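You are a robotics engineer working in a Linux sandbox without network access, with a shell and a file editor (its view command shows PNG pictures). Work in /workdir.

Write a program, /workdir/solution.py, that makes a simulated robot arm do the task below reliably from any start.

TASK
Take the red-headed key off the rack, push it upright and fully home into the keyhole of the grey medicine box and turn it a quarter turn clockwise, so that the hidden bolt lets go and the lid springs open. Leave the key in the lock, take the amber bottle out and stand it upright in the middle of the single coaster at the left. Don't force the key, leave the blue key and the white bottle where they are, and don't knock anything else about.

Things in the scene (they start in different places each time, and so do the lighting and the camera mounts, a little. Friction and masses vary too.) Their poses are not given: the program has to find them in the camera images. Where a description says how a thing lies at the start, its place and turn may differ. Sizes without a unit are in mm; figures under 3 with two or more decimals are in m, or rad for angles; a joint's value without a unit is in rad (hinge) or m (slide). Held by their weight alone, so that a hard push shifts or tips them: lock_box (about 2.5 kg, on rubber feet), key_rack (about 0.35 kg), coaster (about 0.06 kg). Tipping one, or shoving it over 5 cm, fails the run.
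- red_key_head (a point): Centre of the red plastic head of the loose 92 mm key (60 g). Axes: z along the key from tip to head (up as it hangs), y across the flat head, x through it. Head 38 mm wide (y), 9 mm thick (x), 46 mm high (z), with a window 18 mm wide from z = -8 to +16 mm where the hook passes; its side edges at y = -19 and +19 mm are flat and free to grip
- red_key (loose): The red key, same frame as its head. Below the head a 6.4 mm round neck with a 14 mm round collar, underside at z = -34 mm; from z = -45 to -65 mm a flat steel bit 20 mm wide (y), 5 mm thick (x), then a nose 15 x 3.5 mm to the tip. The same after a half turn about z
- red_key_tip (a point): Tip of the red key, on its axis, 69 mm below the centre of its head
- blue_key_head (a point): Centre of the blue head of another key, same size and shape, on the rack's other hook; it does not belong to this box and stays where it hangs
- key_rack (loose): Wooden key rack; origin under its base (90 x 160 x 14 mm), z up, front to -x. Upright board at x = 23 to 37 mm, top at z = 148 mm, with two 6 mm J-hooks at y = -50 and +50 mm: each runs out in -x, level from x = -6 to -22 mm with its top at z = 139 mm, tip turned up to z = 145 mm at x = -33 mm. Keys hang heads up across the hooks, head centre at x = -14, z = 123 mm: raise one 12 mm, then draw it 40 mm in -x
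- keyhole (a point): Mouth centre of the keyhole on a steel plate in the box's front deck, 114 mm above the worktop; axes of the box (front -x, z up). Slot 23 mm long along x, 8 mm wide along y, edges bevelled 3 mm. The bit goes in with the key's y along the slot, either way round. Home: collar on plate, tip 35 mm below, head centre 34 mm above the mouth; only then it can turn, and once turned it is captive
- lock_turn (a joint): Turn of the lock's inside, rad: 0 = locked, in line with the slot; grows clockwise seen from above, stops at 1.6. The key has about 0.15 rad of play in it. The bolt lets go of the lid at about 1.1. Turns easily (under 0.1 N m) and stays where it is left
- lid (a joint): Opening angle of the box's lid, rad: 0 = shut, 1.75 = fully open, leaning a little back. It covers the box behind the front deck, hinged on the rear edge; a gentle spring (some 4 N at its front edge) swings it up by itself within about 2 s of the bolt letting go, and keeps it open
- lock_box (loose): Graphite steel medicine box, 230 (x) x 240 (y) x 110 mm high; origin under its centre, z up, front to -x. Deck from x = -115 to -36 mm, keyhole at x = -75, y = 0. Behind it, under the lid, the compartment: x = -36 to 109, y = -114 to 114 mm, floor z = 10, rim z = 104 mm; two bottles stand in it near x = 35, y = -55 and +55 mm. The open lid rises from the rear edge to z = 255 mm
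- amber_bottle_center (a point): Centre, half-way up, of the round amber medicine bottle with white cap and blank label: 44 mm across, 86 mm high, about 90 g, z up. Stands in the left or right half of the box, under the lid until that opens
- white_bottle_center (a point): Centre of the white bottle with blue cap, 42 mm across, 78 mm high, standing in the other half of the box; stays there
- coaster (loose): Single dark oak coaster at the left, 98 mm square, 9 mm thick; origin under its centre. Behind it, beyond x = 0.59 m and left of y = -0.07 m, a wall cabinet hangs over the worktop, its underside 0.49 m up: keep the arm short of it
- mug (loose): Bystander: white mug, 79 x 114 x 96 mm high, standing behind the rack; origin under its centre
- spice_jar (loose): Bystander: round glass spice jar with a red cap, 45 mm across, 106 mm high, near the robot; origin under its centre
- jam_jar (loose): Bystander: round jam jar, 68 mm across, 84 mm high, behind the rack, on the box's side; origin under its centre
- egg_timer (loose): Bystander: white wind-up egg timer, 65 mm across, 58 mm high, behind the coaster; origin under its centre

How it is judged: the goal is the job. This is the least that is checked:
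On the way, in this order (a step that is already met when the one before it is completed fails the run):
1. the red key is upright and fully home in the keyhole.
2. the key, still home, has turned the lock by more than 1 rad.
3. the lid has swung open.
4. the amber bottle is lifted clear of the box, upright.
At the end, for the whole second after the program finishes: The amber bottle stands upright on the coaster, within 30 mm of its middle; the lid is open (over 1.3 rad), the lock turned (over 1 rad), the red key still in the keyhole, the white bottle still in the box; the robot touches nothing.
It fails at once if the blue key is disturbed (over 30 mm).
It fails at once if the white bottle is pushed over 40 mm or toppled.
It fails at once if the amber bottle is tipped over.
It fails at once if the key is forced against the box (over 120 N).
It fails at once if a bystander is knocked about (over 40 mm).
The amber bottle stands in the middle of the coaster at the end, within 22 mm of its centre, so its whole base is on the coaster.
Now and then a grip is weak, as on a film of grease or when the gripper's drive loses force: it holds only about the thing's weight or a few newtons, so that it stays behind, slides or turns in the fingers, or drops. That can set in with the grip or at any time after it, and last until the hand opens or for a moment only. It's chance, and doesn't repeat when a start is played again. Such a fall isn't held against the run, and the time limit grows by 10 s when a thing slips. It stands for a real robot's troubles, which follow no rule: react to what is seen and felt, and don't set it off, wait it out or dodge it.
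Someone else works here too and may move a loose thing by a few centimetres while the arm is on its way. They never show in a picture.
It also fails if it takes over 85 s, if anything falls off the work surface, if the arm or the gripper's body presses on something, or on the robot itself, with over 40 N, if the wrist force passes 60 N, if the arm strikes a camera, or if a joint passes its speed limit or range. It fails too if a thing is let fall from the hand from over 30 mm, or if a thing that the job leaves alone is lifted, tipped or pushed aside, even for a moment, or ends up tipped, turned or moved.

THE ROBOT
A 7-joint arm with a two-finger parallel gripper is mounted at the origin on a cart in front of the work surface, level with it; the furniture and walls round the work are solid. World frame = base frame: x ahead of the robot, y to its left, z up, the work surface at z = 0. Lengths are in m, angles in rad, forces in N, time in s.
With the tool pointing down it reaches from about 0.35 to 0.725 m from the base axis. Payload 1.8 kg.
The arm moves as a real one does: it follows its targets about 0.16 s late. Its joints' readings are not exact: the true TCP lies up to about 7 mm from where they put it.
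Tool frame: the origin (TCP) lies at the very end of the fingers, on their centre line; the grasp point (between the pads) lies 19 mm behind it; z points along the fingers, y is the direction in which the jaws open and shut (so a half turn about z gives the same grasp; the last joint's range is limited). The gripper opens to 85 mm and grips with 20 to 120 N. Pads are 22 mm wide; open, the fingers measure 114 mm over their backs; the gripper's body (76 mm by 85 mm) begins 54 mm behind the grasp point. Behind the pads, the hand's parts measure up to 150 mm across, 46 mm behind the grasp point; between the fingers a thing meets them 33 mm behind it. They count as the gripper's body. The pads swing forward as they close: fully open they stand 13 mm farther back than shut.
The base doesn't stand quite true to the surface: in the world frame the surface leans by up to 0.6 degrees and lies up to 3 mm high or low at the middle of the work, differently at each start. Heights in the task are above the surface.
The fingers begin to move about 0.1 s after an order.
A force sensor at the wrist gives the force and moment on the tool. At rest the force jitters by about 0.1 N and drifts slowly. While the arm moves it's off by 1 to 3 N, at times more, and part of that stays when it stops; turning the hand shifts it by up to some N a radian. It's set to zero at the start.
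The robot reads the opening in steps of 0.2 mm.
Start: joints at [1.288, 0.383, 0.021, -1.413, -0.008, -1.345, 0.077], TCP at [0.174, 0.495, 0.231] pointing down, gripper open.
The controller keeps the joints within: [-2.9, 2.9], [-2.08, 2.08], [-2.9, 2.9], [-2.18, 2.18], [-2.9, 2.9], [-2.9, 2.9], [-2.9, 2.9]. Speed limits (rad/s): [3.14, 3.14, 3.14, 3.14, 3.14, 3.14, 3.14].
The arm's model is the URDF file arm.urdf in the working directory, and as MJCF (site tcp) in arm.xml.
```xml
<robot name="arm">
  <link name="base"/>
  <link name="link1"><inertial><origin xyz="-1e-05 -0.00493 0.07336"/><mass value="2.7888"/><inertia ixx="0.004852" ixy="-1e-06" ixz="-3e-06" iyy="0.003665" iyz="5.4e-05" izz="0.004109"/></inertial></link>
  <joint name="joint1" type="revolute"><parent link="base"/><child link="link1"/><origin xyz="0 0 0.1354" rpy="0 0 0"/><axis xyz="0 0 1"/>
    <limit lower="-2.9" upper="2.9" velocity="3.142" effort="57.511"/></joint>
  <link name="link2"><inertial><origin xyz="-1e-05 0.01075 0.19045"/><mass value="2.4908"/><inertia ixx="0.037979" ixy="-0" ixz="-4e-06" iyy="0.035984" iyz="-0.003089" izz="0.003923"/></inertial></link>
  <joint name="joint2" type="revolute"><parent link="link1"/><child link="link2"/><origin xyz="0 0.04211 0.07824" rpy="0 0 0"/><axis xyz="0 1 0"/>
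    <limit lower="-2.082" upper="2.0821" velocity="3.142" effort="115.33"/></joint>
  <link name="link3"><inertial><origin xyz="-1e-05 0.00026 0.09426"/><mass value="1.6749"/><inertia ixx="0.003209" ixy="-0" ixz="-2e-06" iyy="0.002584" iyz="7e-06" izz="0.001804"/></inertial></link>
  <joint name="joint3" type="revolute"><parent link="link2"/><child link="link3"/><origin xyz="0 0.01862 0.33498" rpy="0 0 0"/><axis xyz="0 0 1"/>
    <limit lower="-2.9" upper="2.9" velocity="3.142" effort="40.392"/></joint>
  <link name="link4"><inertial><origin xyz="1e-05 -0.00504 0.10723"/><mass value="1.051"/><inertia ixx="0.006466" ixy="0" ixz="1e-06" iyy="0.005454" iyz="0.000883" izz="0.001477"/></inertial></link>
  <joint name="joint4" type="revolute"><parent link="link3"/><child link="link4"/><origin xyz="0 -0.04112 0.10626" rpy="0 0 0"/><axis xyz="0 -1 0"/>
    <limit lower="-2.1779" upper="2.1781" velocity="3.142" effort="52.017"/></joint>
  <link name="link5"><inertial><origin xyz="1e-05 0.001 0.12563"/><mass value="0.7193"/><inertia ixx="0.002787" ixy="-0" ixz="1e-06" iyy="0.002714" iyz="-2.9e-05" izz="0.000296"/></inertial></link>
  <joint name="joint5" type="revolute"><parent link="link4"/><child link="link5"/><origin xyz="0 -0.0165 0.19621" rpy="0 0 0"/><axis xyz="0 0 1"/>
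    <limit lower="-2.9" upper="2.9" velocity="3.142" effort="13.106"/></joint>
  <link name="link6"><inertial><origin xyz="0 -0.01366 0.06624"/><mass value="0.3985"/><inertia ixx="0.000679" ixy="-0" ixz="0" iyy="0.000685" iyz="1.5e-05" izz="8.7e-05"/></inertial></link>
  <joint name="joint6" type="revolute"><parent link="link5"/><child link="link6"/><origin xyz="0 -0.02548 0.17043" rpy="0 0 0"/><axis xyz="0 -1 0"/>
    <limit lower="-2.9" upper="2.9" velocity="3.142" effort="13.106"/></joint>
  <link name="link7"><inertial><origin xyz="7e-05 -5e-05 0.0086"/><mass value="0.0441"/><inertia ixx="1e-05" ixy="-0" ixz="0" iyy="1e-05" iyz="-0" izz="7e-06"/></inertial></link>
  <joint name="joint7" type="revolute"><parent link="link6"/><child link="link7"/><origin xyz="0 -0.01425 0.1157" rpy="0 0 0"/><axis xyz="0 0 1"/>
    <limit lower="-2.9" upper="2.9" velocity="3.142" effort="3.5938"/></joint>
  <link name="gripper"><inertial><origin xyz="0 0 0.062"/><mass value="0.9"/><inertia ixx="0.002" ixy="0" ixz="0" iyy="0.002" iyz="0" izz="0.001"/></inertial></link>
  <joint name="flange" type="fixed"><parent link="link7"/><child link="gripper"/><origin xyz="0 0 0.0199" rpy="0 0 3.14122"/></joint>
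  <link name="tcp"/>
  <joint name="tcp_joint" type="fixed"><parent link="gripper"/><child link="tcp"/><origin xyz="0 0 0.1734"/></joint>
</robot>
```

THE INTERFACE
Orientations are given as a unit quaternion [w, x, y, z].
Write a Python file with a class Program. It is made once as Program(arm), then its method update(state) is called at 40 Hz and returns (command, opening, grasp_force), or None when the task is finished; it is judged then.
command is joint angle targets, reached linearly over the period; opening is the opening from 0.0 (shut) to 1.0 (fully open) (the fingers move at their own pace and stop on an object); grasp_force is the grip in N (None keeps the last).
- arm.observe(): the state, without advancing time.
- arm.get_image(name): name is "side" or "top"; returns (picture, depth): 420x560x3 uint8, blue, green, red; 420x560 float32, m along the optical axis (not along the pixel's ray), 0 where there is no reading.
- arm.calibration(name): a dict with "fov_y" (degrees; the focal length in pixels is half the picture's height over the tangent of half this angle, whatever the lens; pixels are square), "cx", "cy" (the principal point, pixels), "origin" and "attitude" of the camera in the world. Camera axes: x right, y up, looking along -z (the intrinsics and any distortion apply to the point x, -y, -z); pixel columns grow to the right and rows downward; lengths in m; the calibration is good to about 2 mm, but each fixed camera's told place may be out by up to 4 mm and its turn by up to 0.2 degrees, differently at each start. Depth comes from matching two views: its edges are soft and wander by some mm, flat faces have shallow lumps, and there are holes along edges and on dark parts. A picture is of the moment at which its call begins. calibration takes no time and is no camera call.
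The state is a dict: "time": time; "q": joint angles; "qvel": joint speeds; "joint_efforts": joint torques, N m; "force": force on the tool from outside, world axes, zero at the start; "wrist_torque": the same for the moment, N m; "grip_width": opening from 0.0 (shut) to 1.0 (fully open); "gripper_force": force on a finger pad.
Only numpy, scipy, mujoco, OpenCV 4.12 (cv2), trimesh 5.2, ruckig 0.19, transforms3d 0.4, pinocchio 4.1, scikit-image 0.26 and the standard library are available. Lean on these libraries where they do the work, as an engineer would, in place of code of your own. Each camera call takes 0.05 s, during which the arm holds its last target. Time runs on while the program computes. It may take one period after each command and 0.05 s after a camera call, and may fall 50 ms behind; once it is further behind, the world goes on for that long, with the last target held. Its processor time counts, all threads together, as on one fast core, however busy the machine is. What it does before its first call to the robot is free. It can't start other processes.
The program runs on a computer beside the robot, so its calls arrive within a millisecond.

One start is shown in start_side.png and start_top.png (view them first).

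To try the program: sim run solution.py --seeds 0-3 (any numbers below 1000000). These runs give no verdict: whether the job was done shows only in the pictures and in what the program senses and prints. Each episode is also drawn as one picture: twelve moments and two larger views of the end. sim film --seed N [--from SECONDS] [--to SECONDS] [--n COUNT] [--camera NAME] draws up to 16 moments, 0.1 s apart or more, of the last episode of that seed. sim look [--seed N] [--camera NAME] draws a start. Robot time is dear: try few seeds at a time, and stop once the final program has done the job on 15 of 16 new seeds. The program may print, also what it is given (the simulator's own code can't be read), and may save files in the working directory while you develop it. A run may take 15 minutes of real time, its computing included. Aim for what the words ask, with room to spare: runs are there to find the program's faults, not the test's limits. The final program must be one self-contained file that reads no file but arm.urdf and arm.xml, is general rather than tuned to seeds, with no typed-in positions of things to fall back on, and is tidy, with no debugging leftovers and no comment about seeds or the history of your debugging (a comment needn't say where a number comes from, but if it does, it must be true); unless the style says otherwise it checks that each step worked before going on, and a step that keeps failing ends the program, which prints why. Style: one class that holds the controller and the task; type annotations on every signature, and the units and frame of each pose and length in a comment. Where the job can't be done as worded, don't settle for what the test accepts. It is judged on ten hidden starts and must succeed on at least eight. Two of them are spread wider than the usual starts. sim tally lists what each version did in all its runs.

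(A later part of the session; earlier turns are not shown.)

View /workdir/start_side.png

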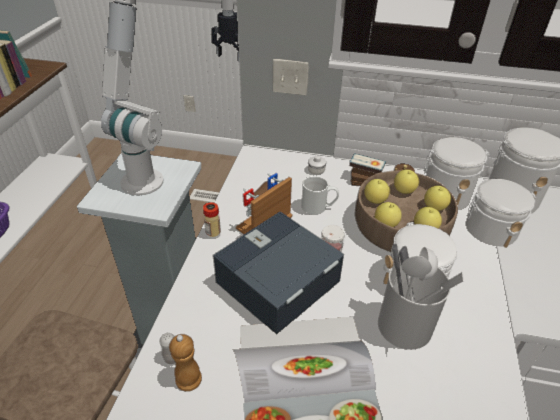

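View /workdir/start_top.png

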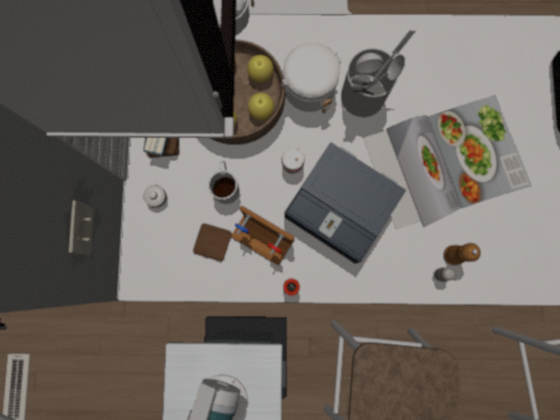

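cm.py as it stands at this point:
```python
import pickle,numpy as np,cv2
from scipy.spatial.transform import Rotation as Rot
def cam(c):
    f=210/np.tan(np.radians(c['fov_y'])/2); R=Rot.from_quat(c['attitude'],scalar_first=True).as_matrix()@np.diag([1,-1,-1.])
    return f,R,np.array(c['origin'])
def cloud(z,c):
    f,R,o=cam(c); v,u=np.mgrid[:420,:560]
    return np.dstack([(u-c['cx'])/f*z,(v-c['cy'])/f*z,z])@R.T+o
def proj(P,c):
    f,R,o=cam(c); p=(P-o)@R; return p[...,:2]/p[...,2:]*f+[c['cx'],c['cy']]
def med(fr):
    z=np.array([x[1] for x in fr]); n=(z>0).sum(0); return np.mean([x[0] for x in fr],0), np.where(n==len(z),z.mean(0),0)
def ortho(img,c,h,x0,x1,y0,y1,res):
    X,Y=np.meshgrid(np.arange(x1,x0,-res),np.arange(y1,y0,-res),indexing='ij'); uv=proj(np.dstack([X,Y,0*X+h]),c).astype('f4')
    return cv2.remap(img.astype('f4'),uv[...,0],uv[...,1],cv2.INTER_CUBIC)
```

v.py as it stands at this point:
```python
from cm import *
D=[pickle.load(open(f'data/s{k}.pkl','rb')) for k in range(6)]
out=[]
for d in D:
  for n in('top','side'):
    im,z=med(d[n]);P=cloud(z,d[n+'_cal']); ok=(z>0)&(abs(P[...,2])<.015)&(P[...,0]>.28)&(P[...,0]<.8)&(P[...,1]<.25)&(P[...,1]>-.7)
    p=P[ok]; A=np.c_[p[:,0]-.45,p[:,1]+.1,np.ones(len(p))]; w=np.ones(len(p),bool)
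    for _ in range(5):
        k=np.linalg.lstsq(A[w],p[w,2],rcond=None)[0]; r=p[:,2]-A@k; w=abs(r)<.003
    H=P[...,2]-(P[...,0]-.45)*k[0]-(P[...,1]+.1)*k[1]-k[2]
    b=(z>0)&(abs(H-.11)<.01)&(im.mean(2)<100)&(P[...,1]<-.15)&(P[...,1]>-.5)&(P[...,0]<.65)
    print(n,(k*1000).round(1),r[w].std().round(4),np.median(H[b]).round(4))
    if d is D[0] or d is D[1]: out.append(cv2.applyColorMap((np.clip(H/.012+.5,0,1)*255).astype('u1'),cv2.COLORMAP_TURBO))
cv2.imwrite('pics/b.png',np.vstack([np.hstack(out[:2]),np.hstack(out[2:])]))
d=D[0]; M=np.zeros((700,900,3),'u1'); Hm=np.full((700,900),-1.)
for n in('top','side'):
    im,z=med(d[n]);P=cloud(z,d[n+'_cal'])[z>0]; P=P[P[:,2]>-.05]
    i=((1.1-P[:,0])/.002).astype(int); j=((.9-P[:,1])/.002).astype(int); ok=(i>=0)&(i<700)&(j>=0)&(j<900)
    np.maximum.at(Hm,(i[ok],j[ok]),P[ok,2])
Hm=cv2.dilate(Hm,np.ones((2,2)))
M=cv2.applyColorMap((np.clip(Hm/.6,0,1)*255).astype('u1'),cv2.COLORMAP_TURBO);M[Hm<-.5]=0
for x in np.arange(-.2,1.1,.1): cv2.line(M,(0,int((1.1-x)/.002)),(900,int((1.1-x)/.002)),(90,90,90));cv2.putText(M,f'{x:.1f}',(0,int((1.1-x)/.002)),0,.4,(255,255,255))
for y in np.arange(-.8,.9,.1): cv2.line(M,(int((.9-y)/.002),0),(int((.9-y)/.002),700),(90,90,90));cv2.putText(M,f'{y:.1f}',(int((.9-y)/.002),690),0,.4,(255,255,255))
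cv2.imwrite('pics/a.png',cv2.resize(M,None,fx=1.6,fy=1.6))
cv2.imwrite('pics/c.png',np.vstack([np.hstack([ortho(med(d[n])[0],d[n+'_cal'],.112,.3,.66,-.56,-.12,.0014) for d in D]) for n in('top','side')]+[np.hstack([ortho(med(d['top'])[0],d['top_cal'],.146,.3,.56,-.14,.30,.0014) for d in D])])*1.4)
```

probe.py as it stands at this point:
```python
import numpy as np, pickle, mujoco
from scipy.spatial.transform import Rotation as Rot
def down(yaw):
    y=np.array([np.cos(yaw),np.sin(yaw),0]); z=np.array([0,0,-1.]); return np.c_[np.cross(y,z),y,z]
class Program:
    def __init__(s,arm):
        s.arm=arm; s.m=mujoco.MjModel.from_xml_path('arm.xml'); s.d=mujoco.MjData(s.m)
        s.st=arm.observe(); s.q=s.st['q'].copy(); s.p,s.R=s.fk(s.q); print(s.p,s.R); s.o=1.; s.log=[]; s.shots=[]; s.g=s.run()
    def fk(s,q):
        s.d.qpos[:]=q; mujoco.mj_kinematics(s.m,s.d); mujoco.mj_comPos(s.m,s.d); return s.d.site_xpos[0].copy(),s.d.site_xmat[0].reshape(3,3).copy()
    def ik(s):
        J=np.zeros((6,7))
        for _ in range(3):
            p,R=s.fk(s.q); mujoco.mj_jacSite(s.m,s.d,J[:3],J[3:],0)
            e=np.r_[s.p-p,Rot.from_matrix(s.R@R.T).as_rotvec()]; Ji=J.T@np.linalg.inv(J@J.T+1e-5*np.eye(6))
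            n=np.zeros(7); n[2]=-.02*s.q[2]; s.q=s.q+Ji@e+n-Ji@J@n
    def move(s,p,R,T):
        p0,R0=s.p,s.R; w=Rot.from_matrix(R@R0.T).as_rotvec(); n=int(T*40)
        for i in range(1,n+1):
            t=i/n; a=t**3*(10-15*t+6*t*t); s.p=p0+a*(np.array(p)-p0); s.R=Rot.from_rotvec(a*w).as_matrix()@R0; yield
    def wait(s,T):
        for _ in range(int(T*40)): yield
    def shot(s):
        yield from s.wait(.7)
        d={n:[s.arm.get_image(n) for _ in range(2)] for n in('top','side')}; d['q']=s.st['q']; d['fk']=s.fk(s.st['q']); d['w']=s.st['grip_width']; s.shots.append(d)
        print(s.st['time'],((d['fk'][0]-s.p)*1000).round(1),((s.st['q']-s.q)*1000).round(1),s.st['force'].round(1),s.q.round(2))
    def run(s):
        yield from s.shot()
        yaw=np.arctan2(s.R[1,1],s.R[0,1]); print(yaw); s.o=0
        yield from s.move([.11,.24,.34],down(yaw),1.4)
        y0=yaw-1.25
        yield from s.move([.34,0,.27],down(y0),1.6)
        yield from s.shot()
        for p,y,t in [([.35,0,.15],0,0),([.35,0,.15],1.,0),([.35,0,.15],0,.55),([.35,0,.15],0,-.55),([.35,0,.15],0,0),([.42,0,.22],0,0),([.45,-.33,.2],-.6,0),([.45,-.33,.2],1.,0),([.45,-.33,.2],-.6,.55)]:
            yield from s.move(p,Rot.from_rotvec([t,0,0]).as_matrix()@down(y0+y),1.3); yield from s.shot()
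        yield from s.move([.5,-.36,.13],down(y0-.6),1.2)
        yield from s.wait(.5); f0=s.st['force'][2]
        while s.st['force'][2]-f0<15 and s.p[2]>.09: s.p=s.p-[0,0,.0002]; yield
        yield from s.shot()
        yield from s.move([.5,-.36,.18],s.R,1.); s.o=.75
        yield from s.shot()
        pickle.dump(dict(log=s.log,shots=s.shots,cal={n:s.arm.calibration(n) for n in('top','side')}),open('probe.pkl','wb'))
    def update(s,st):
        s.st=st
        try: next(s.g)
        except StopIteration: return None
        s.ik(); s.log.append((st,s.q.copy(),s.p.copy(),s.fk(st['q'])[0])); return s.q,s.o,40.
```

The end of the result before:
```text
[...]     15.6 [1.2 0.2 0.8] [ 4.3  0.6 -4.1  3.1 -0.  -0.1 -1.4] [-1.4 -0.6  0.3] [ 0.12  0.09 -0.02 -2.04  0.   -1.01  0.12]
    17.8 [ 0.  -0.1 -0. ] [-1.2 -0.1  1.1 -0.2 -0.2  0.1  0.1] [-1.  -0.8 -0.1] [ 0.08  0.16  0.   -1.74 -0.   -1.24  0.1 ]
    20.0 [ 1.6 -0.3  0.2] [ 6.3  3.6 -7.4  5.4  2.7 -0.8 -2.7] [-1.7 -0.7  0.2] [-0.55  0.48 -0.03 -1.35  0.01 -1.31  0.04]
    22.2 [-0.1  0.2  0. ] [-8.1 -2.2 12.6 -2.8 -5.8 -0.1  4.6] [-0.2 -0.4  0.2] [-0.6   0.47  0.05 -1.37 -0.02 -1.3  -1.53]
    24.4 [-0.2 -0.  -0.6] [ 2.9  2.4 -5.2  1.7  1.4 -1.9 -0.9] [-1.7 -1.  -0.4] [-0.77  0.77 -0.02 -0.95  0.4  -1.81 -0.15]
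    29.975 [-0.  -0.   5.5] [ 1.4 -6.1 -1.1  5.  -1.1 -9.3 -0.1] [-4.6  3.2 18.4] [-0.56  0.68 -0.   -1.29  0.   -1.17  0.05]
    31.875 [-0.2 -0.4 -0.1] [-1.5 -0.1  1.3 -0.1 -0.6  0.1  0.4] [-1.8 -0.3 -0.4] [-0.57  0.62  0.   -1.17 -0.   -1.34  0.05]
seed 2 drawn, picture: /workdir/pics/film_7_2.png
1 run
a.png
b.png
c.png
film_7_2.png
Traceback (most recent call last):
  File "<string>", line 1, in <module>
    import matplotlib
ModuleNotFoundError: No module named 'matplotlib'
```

```bash
cd /workdir; ls -la probe.pkl; rm probe.pkl; mkdir -p pr; sed -i "s|pickle.dump(dict(log.*|pickle.dump(dict(log=s.log,cal={n:s.arm.calibration(n) for n in('top','side')}),open('pr/log.pkl','wb')); [pickle.dump(x,open(f'pr/{i}.pkl','wb')) for i,x in enumerate(s.shots)]|" probe.py; sed -i 's/yield from s.wait(.7)/yield from s.wait(.5)/; s/n\[2\]=-.02\*s.q\[2\]/n[2]=-.1*s.q[2]/' probe.py; sim run probe.py --seeds 2 | tail -20
cat > v.py <<'E'
from cm import *
L=pickle.load(open('pr/log.pkl','rb')); S=[pickle.load(open(f'pr/{i}.pkl','rb')) for i in range(13)]
rows=[]
for n in('top','side'):
  r1=[];r2=[]
  for s in S[1:]:
    im,z=med(s[n]); c=L['cal'][n]; uv=proj(s['fk'][0],c); u,v=uv.round().astype(int)
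    f,R,o=cam(c); z0=((s['fk'][0]-o)@R)[2]
    a=cv2.resize(im[v-55:v+15,u-30:u+30].astype('u1'),None,fx=5,fy=5,interpolation=cv2.INTER_NEAREST)
    cv2.circle(a,(int((uv[0]-u+30.5)*5),int((uv[1]-v+55.5)*5)),2,(0,0,255),-1)
    zz=z[v-55:v+15,u-30:u+30]; b=cv2.applyColorMap((np.clip((zz-z0+.2)/.3,0,1)*255).astype('u1'),cv2.COLORMAP_TURBO); b[zz==0]=0
    r1.append(a); r2.append(cv2.resize(b,None,fx=5,fy=5,interpolation=cv2.INTER_NEAREST))
  if n=='side': cv2.imwrite('pics/b.png',np.vstack([np.hstack(r[i:i+6]) for i in(0,6) for r in(r1,r2)]))
cv2.imwrite('pics/a.png',np.vstack([np.hstack([S[j]['top'][0][0] for j in r]) for r in((1,2,4),(5,6,7),(8,9,10))]))
E
python3 v.py
```

View /workdir/pics/a.png

View /workdir/pics/b.png

```text
-rw-r--r-- 1 agent agent 67108864 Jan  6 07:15 probe.pkl
  printed:
    [0.16866114 0.49797496 0.22757129] [[ 3.28287779e-01  9.44474794e-01 -1.39462531e-02]
     [ 9.44567901e-01 -3.28316009e-01  2.79861824e-04]
     [-4.31445571e-03 -1.32650582e-02 -9.99902707e-01]]
    0.5 [-0.5  0.3 -0. ] [-2.3 -0.5  3.2 -0.4  0.6  0.4  0.7] [ 0.  -0.2 -0.1] [ 1.31  0.39  0.   -1.41  0.01 -1.34  0.07]
    -0.33455079023582046
    4.2 [-0.3 -0.3 -0.1] [ 2.  -0.2 -2.2 -0.6 -0.5  0.1  0.2] [-1.2 -0.8  0.2] [ 0.11 -0.05 -0.   -1.82 -0.   -1.36  0.12]
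    6.2 [0.1 0.2 0.1] [ 0.  -0.1  0.4  0.1 -0.1 -0.   0. ] [-0.7 -0.4 -0. ] [ 0.1   0.08 -0.   -2.05  0.   -1.01  0.12]
    8.2 [-0.8 -0.1 -0.5] [-0.4 -0.   0.3 -1.6  0.   0.  -0.6] [ 0.1 -0.3  0.3] [ 0.1   0.08  0.   -2.05 -0.   -1.01 -0.88]
    10.2 [-0.1  0.5 -0.4] [ 3.7  0.9 -0.9  0.5 -1.7  0.1  0.3] [-1.2 -1.1 -0.5] [-0.35  0.22 -0.   -1.97  0.55 -1.21 -0.6 ]
    12.2 [-1.4  0.1 -0.7] [-1.2 -0.6  1.1 -1.8  3.4  0.2  1.6] [-0.8 -0.5  0.7] [ 0.51  0.22  0.   -2.08 -0.51 -1.18  0.81]
    14.2 [ 0.5 -0.7  0.2] [-1.5  0.2  1.3  0.6 -2.6  0.1 -2.3] [-0.7 -1.1  0.2] [ 0.11  0.08 -0.   -2.05  0.   -1.01  0.12]
    16.2 [ 0.  -0.3 -0. ] [-1.6 -0.1  0.8 -0.1  0.   0.1  0.1] [-1.1 -0.5  0.2] [ 0.09  0.16  0.   -1.74 -0.   -1.24  0.1 ]
    18.2 [1.2 1.7 0.1] [ 4.1 -0.2 -0.5 -0.   0.3 -0.  -0.3] [-1.4 -0.6  0.3] [-0.57  0.48 -0.   -1.36  0.   -1.3   0.05]
    20.2 [-0.1 -0.   0. ] [-1.3 -0.3  1.8 -0.3 -0.9 -0.2  0.7] [-0.2 -0.2 -0.1] [-0.57  0.48  0.   -1.36 -0.   -1.3  -1.55]
    22.2 [ 1.6  1.2 -0.7] [ 4.9  1.9 -0.6  2.1 -1.7  0.2  1.9] [-1.6 -0.4  0.1] [-0.78  0.76 -0.   -0.95  0.39 -1.81 -0.15]
    27.575 [-0.1 -0.1  5.6] [ 0.4 -6.3 -0.3  4.8 -0.6 -9.2 -0.1] [-4.5  3.  17.9] [-0.56  0.68 -0.   -1.29  0.   -1.17  0.05]
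    29.275 [-0.3 -0.4 -0.2] [-1.4  0.1  1.1 -0.2 -0.7  0.1  0.3] [-1.7 -0.7 -0.3] [-0.56  0.62  0.   -1.17 -0.   -1.34  0.05]
seed 2 drawn, picture: /workdir/pics/film_8_2.png
1 run
```

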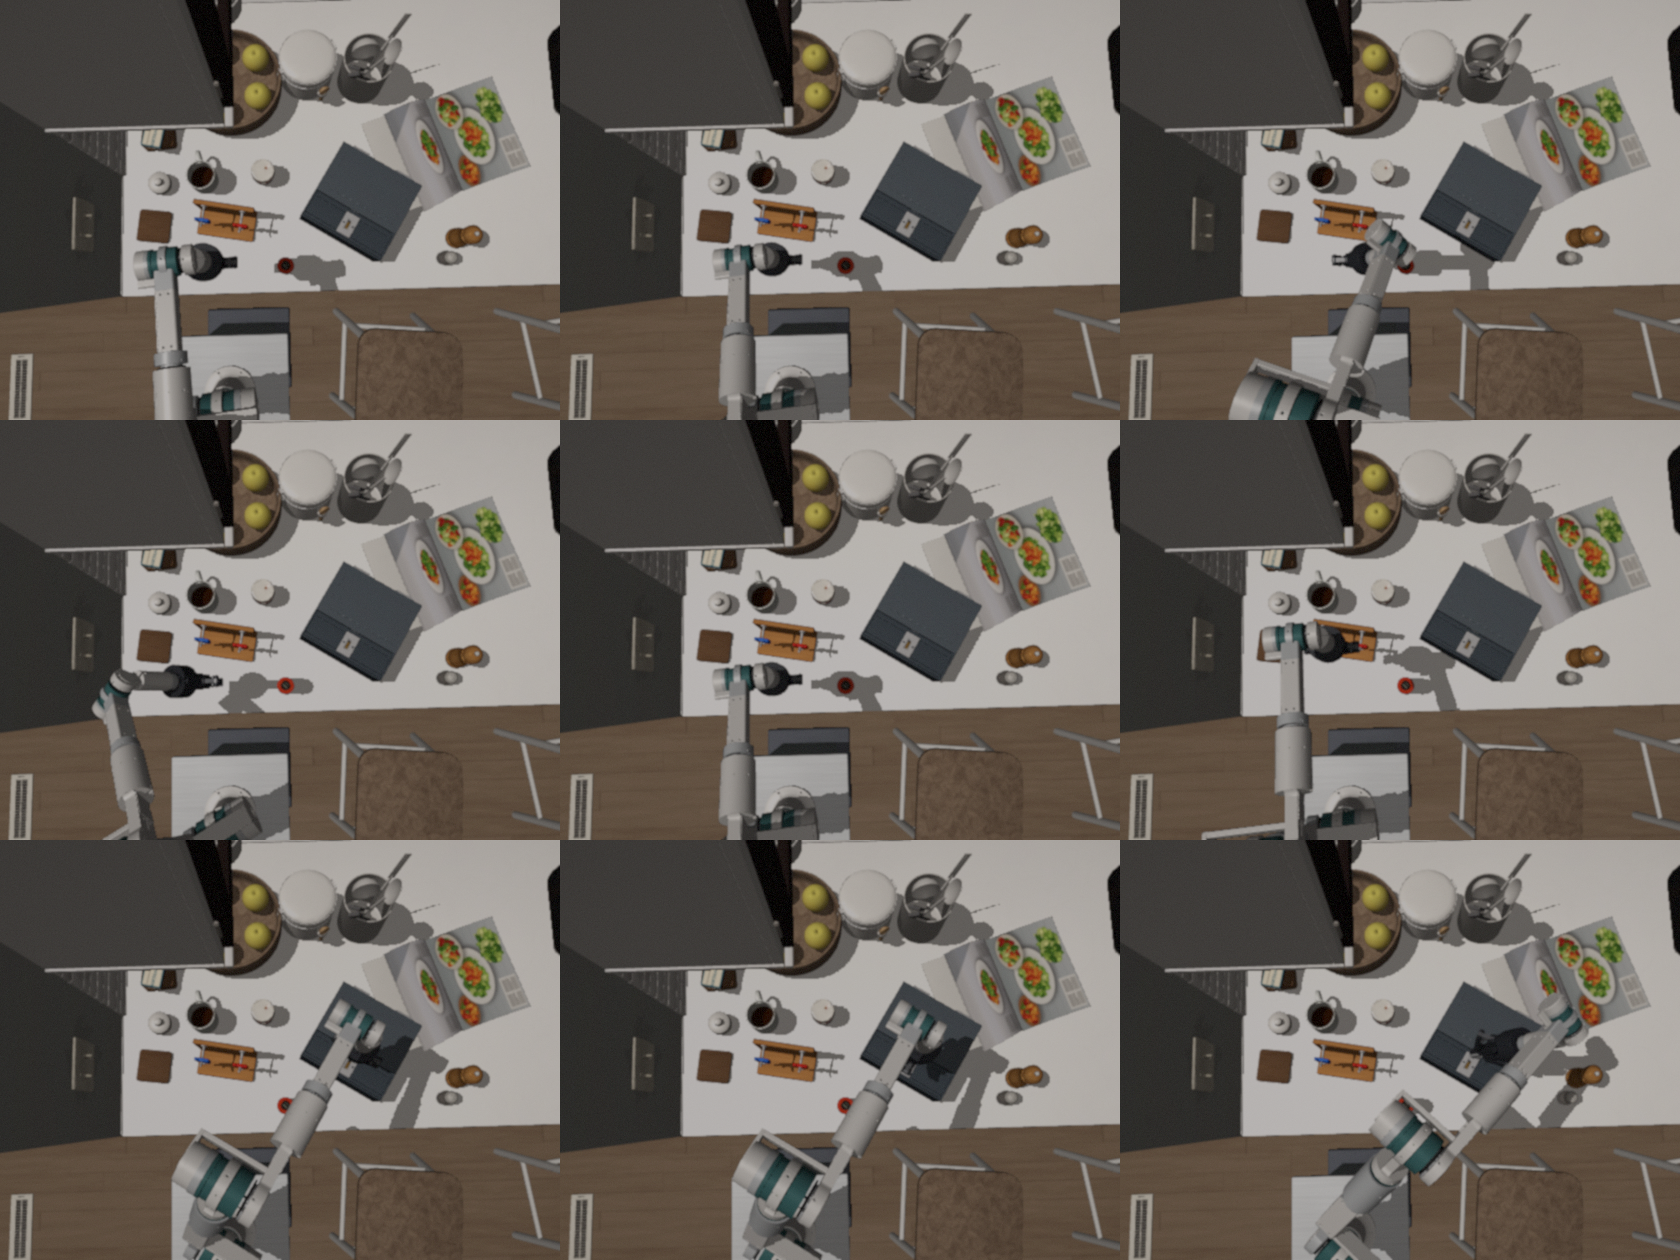

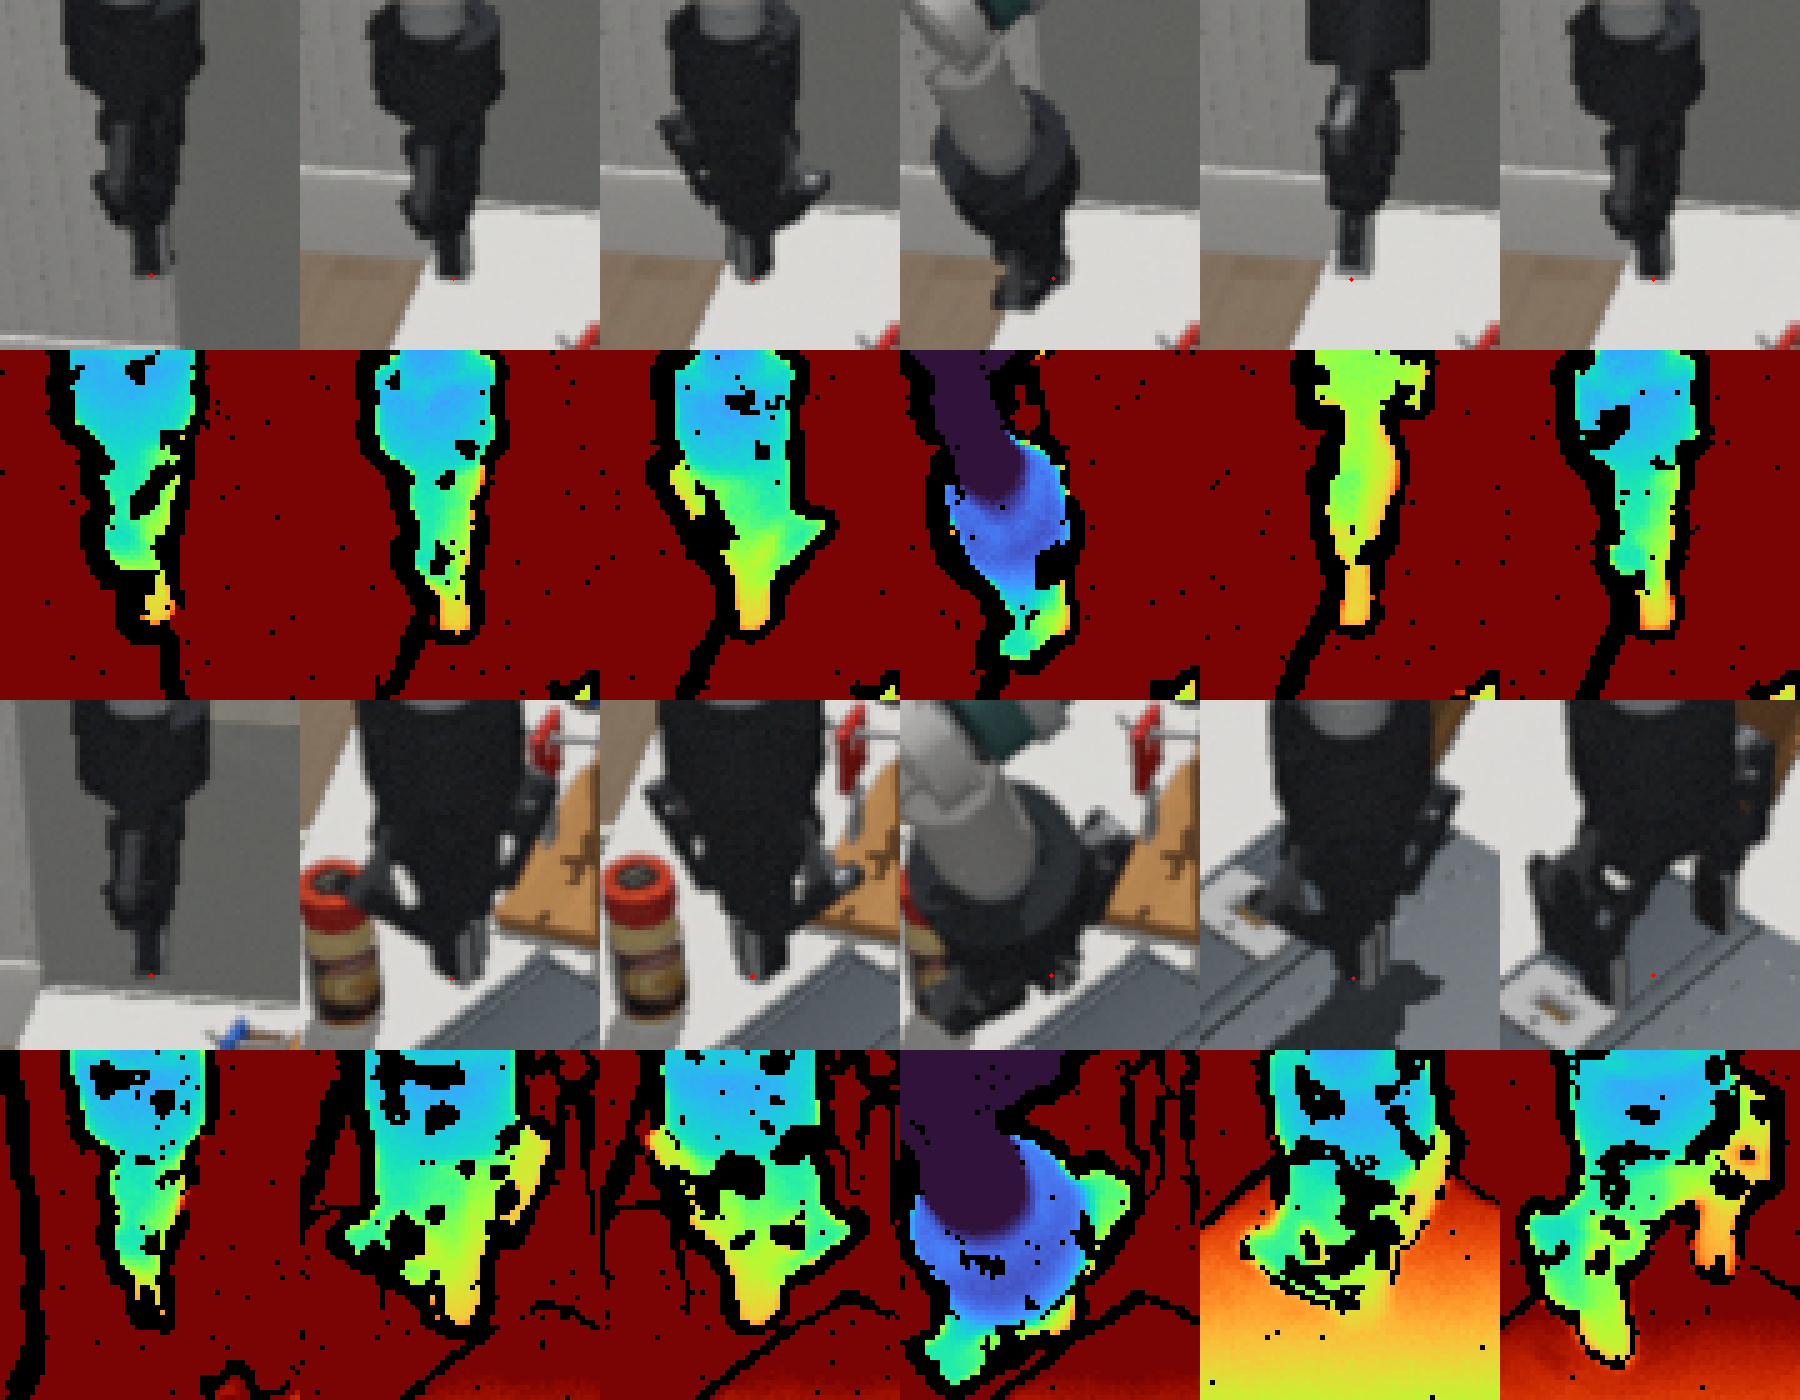

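```bash
cd /workdir; cat > v.py <<'E'
from cm import *
import itertools
from scipy.ndimage import map_coordinates as mc
L=pickle.load(open('pr/log.pkl','rb')); S=[pickle.load(open(f'pr/{i}.pkl','rb')) for i in range(13)]
def corners(x,y,z): return np.array(list(itertools.product(x,y,z)),float)/1000
def snap(ch,c,P,reach=4,skip=None):
    uv=proj(P,c); h=cv2.convexHull(uv.astype('f4'),returnPoints=False).ravel(); pts=[];ns=[]
    for a,b in zip(h,np.roll(h,-1)):
        if skip is not None and skip[a] and skip[b]: continue
        d=uv[b]-uv[a]; l=np.linalg.norm(d); n=max(1,int(l)); t=(np.arange(n)+.5)/n
        pts.append(uv[a]+t[:,None]*d); ns.append(np.tile([d[1]/l,-d[0]/l],(n,1)))
    pts=np.vstack(pts);ns=np.vstack(ns); g=np.arange(-reach,reach+.01,.2); sh=np.stack(np.meshgrid(g,g),-1).reshape(-1,1,2)
    f=lambda p:cv2.remap(ch,(p+sh).astype('f4'),None,cv2.INTER_CUBIC)
    sc=(f(pts-.7*ns)-f(pts+.7*ns)).mean(1); k=sc.argmax(); return sh[k,0],sc[k],pts+sh[k,0]
out=[]
for i,s in enumerate(S[1:],1):
  p,R=s['fk']; 
  for n in('side','top'):
    if n=='top' and i not in(4,5): continue
    c=L['cal'][n]; im=med(s[n])[0].astype('f4'); bg=med(S[0][n])[0].astype('f4')
    ch=np.clip(1-im.max(2)/bg.max(2),0,1)
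    C=corners([-11,11],[-7.5,7.5],[-18,0]); sh,sc,pts=snap(ch,c,p+C@R.T,skip=C[:,2]<0)
    f,Rc,o=cam(c); z=((p-o)@Rc)[2]; print(i,n,(sh*z/f*1000).round(1),sc.round(2),p.round(4))
    u,v=proj(p,c).round().astype(int); a=cv2.resize(im[v-15:v+15,u-15:u+15].astype('u1'),None,fx=10,fy=10,interpolation=cv2.INTER_CUBIC)
    for q in pts: cv2.circle(a,tuple(((q-[u,v]+15.5)*10).astype(int)),1,(0,0,255),-1)
    out.append(a)
cv2.imwrite('pics/a.png',np.vstack([np.hstack(out[:6]),np.hstack(out[6:12])]))
for st,q,p,pm in L['log'][-190:-80:4]: print(round(st['time'],2),(p*1000).round(1),(pm*1000).round(1),st['force'].round(1))
D=[pickle.load(open(f'data/s{k}.pkl','rb')) for k in range(6)]
rows=[]
for n in('top','side'):
  r=[]
  for d in D:
    im=med(d[n])[0]; O=ortho(im,d[n+'_cal'],.114,.25,.7,-.6,-.1,.001); g=O.mean(2)
    m=cv2.morphologyEx(g,cv2.MORPH_TOPHAT,np.ones((65,65)));  dark=cv2.morphologyEx((g<.62*np.percentile(g,90)).astype('u1'),cv2.MORPH_OPEN,np.ones((3,3)))
    cs,hi=cv2.findContours(dark,cv2.RETR_CCOMP,cv2.CHAIN_APPROX_NONE)
    for c,h in zip(cs,hi[0]):
        if h[3]>=0 and 1500<cv2.contourArea(c)<3500:
            rc=cv2.minAreaRect(c); print(n,np.round(rc[0],1),np.round(rc[1],1),round(rc[2],1)); u,v=map(int,rc[0]); r.append(cv2.resize(O[v-45:v+45,u-45:u+45],None,fx=3,fy=3)); break
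  rows+=r
cv2.imwrite('pics/b.png',np.hstack(rows[:7]).clip(0,255).astype('u1'))
E
python3 v.py
```

View /workdir/pics/a.png

View /workdir/pics/b.png

```text
1 side [ 1.7 -4. ] 0.4 [ 3.397e-01 -3.000e-04  2.699e-01]
2 side [ 0.6 -3.7] 0.44 [3.501e-01 2.000e-04 1.501e-01]
3 side [ 0.6 -4.3] 0.53 [ 3.492e-01 -1.000e-04  1.495e-01]
4 side [-0.6 -3.7] 0.35 [0.3499 0.0005 0.1496]
4 top [-10.1  -4.5] 0.22 [0.3499 0.0005 0.1496]
5 side [ 1.8 -3. ] 0.38 [3.486e-01 1.000e-04 1.493e-01]
5 top [-5.  -1.5] 0.37 [3.486e-01 1.000e-04 1.493e-01]
6 side [ 0.6 -4.3] 0.45 [ 0.3505 -0.0007  0.1502]
7 side [-7.  -4.1] 0.3 [ 4.2e-01 -3.0e-04  2.2e-01]
8 side [ 3.9 -3.9] 0.49 [ 0.4512 -0.3283  0.2001]
9 side [ 5.3 -3.9] 0.57 [ 0.4499 -0.33    0.2   ]
10 side [-0.5  0.5] 0.3 [ 0.4516 -0.3288  0.1993]
11 side [ 0.5 -6.9] 0.17 [ 0.4999 -0.3601  0.1118]
12 side [-1.   9.5] 0.04 [ 0.4997 -0.3604  0.1798]
24.32 [ 500. -360.  128.] [ 500.1 -359.8  129.5] [-1.6 -0.3  0.3]
24.43 [ 500.  -360.   127.2] [ 500.1 -359.9  129.2] [-1.7 -0.5  0.3]
24.52 [ 500.  -360.   126.4] [ 500.1 -360.   128.8] [-1.6 -0.7  0.1]
24.62 [ 500.  -360.   125.6] [ 500.2 -360.1  128.4] [-1.3 -0.5  0.3]
24.73 [ 500.  -360.   124.8] [ 500.2 -360.1  128. ] [-1.6 -0.6  0. ]
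24.82 [ 500. -360.  124.] [ 500.3 -360.2  127.5] [-1.7 -0.3  0.3]
24.93 [ 500.  -360.   123.2] [ 500.2 -360.1  126.1] [-1.5 -0.2 -0. ]
25.02 [ 500.  -360.   122.4] [ 500.1 -360.1  124.7] [-1.6 -0.1 -0.3]
25.12 [ 500.  -360.   121.6] [ 500.1 -360.   123.5] [-1.5 -0.   0. ]
25.23 [ 500.  -360.   120.8] [ 500.  -360.   122.5] [-1.6 -0.2 -0.2]
25.32 [ 500. -360.  120.] [ 500.  -360.   121.5] [-1.8 -0.4 -0.4]
25.43 [ 500.  -360.   119.2] [ 500.  -360.   120.7] [-1.7 -0.4  0. ]
25.52 [ 500.  -360.   118.4] [ 500.  -360.   119.8] [-1.8 -0.4  0.5]
25.62 [ 500.  -360.   117.6] [ 500. -360.  119.] [-1.8 -0.3  0.3]
25.73 [ 500.  -360.   116.8] [ 500.  -360.   118.2] [-1.8 -0.5  0.3]
25.82 [ 500. -360.  116.] [ 500.  -360.1  117.4] [-1.8 -0.5  0.2]
25.93 [ 500.  -360.   115.2] [ 500.  -360.   116.6] [-1.2 -0.5  0.2]
26.02 [ 500.  -360.   114.4] [ 500.  -360.1  115.8] [-1.5 -0.4  0.3]
26.12 [ 500.  -360.   113.6] [ 500. -360.  115.] [-1.7 -0.7  0.1]
26.23 [ 500.  -360.   112.8] [ 500.  -360.1  114.2] [-1.8 -0.4  0.2]
26.32 [ 500. -360.  112.] [ 500.  -360.   113.4] [-2.  -0.4  0.1]
26.43 [ 500.  -360.   111.2] [ 500.  -360.1  113.1] [-1.8 -0.3  2.3]
26.52 [ 500.  -360.   110.4] [ 499.9 -360.1  113. ] [-1.5 -0.2  4.5]
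26.62 [ 500.  -360.   109.6] [ 499.9 -360.1  112.6] [-1.4 -0.   5.7]
26.73 [ 500.  -360.   108.8] [ 499.9 -360.1  112.4] [-2.2  0.2  8.1]
26.82 [ 500. -360.  108.] [ 499.9 -360.1  112.3] [-2.5  0.9 10.4]
26.93 [ 500.  -360.   107.2] [ 499.9 -360.1  112.1] [-3.1  1.5 12.3]
27.02 [ 500.  -360.   106.4] [ 499.9 -360.1  112. ] [-3.5  2.  14.1]
top [224.7 260.4] [39.2 59. ] 31.6
top [201.2 241.8] [40.6 60.5] 34.2
top [253.2 308.2] [39.9 60.2] 9.5
top [272.1 316. ] [43.1 62.9] 19.4
top [157.1 305.3] [45.2 64.8] 26.6
top [140.9 204.4] [43.3 63. ] 32.5
side [224.2 261.2] [41.9 61.5] 32.2
side [197.7 246.2] [41.3 61.6] 34.4
side [259.  303.4] [41.  60.6] 10.6
side [274.7 312.1] [40.6 59.6] 19.1
side [167.3 370.8] [ 35.7 135. ] 89.3
side [140.4 202.4] [41.3 61.7] 32.2
/workdir/v.py:21: RuntimeWarning: divide by zero encountered in divide
  ch=np.clip(1-im.max(2)/bg.max(2),0,1)
```

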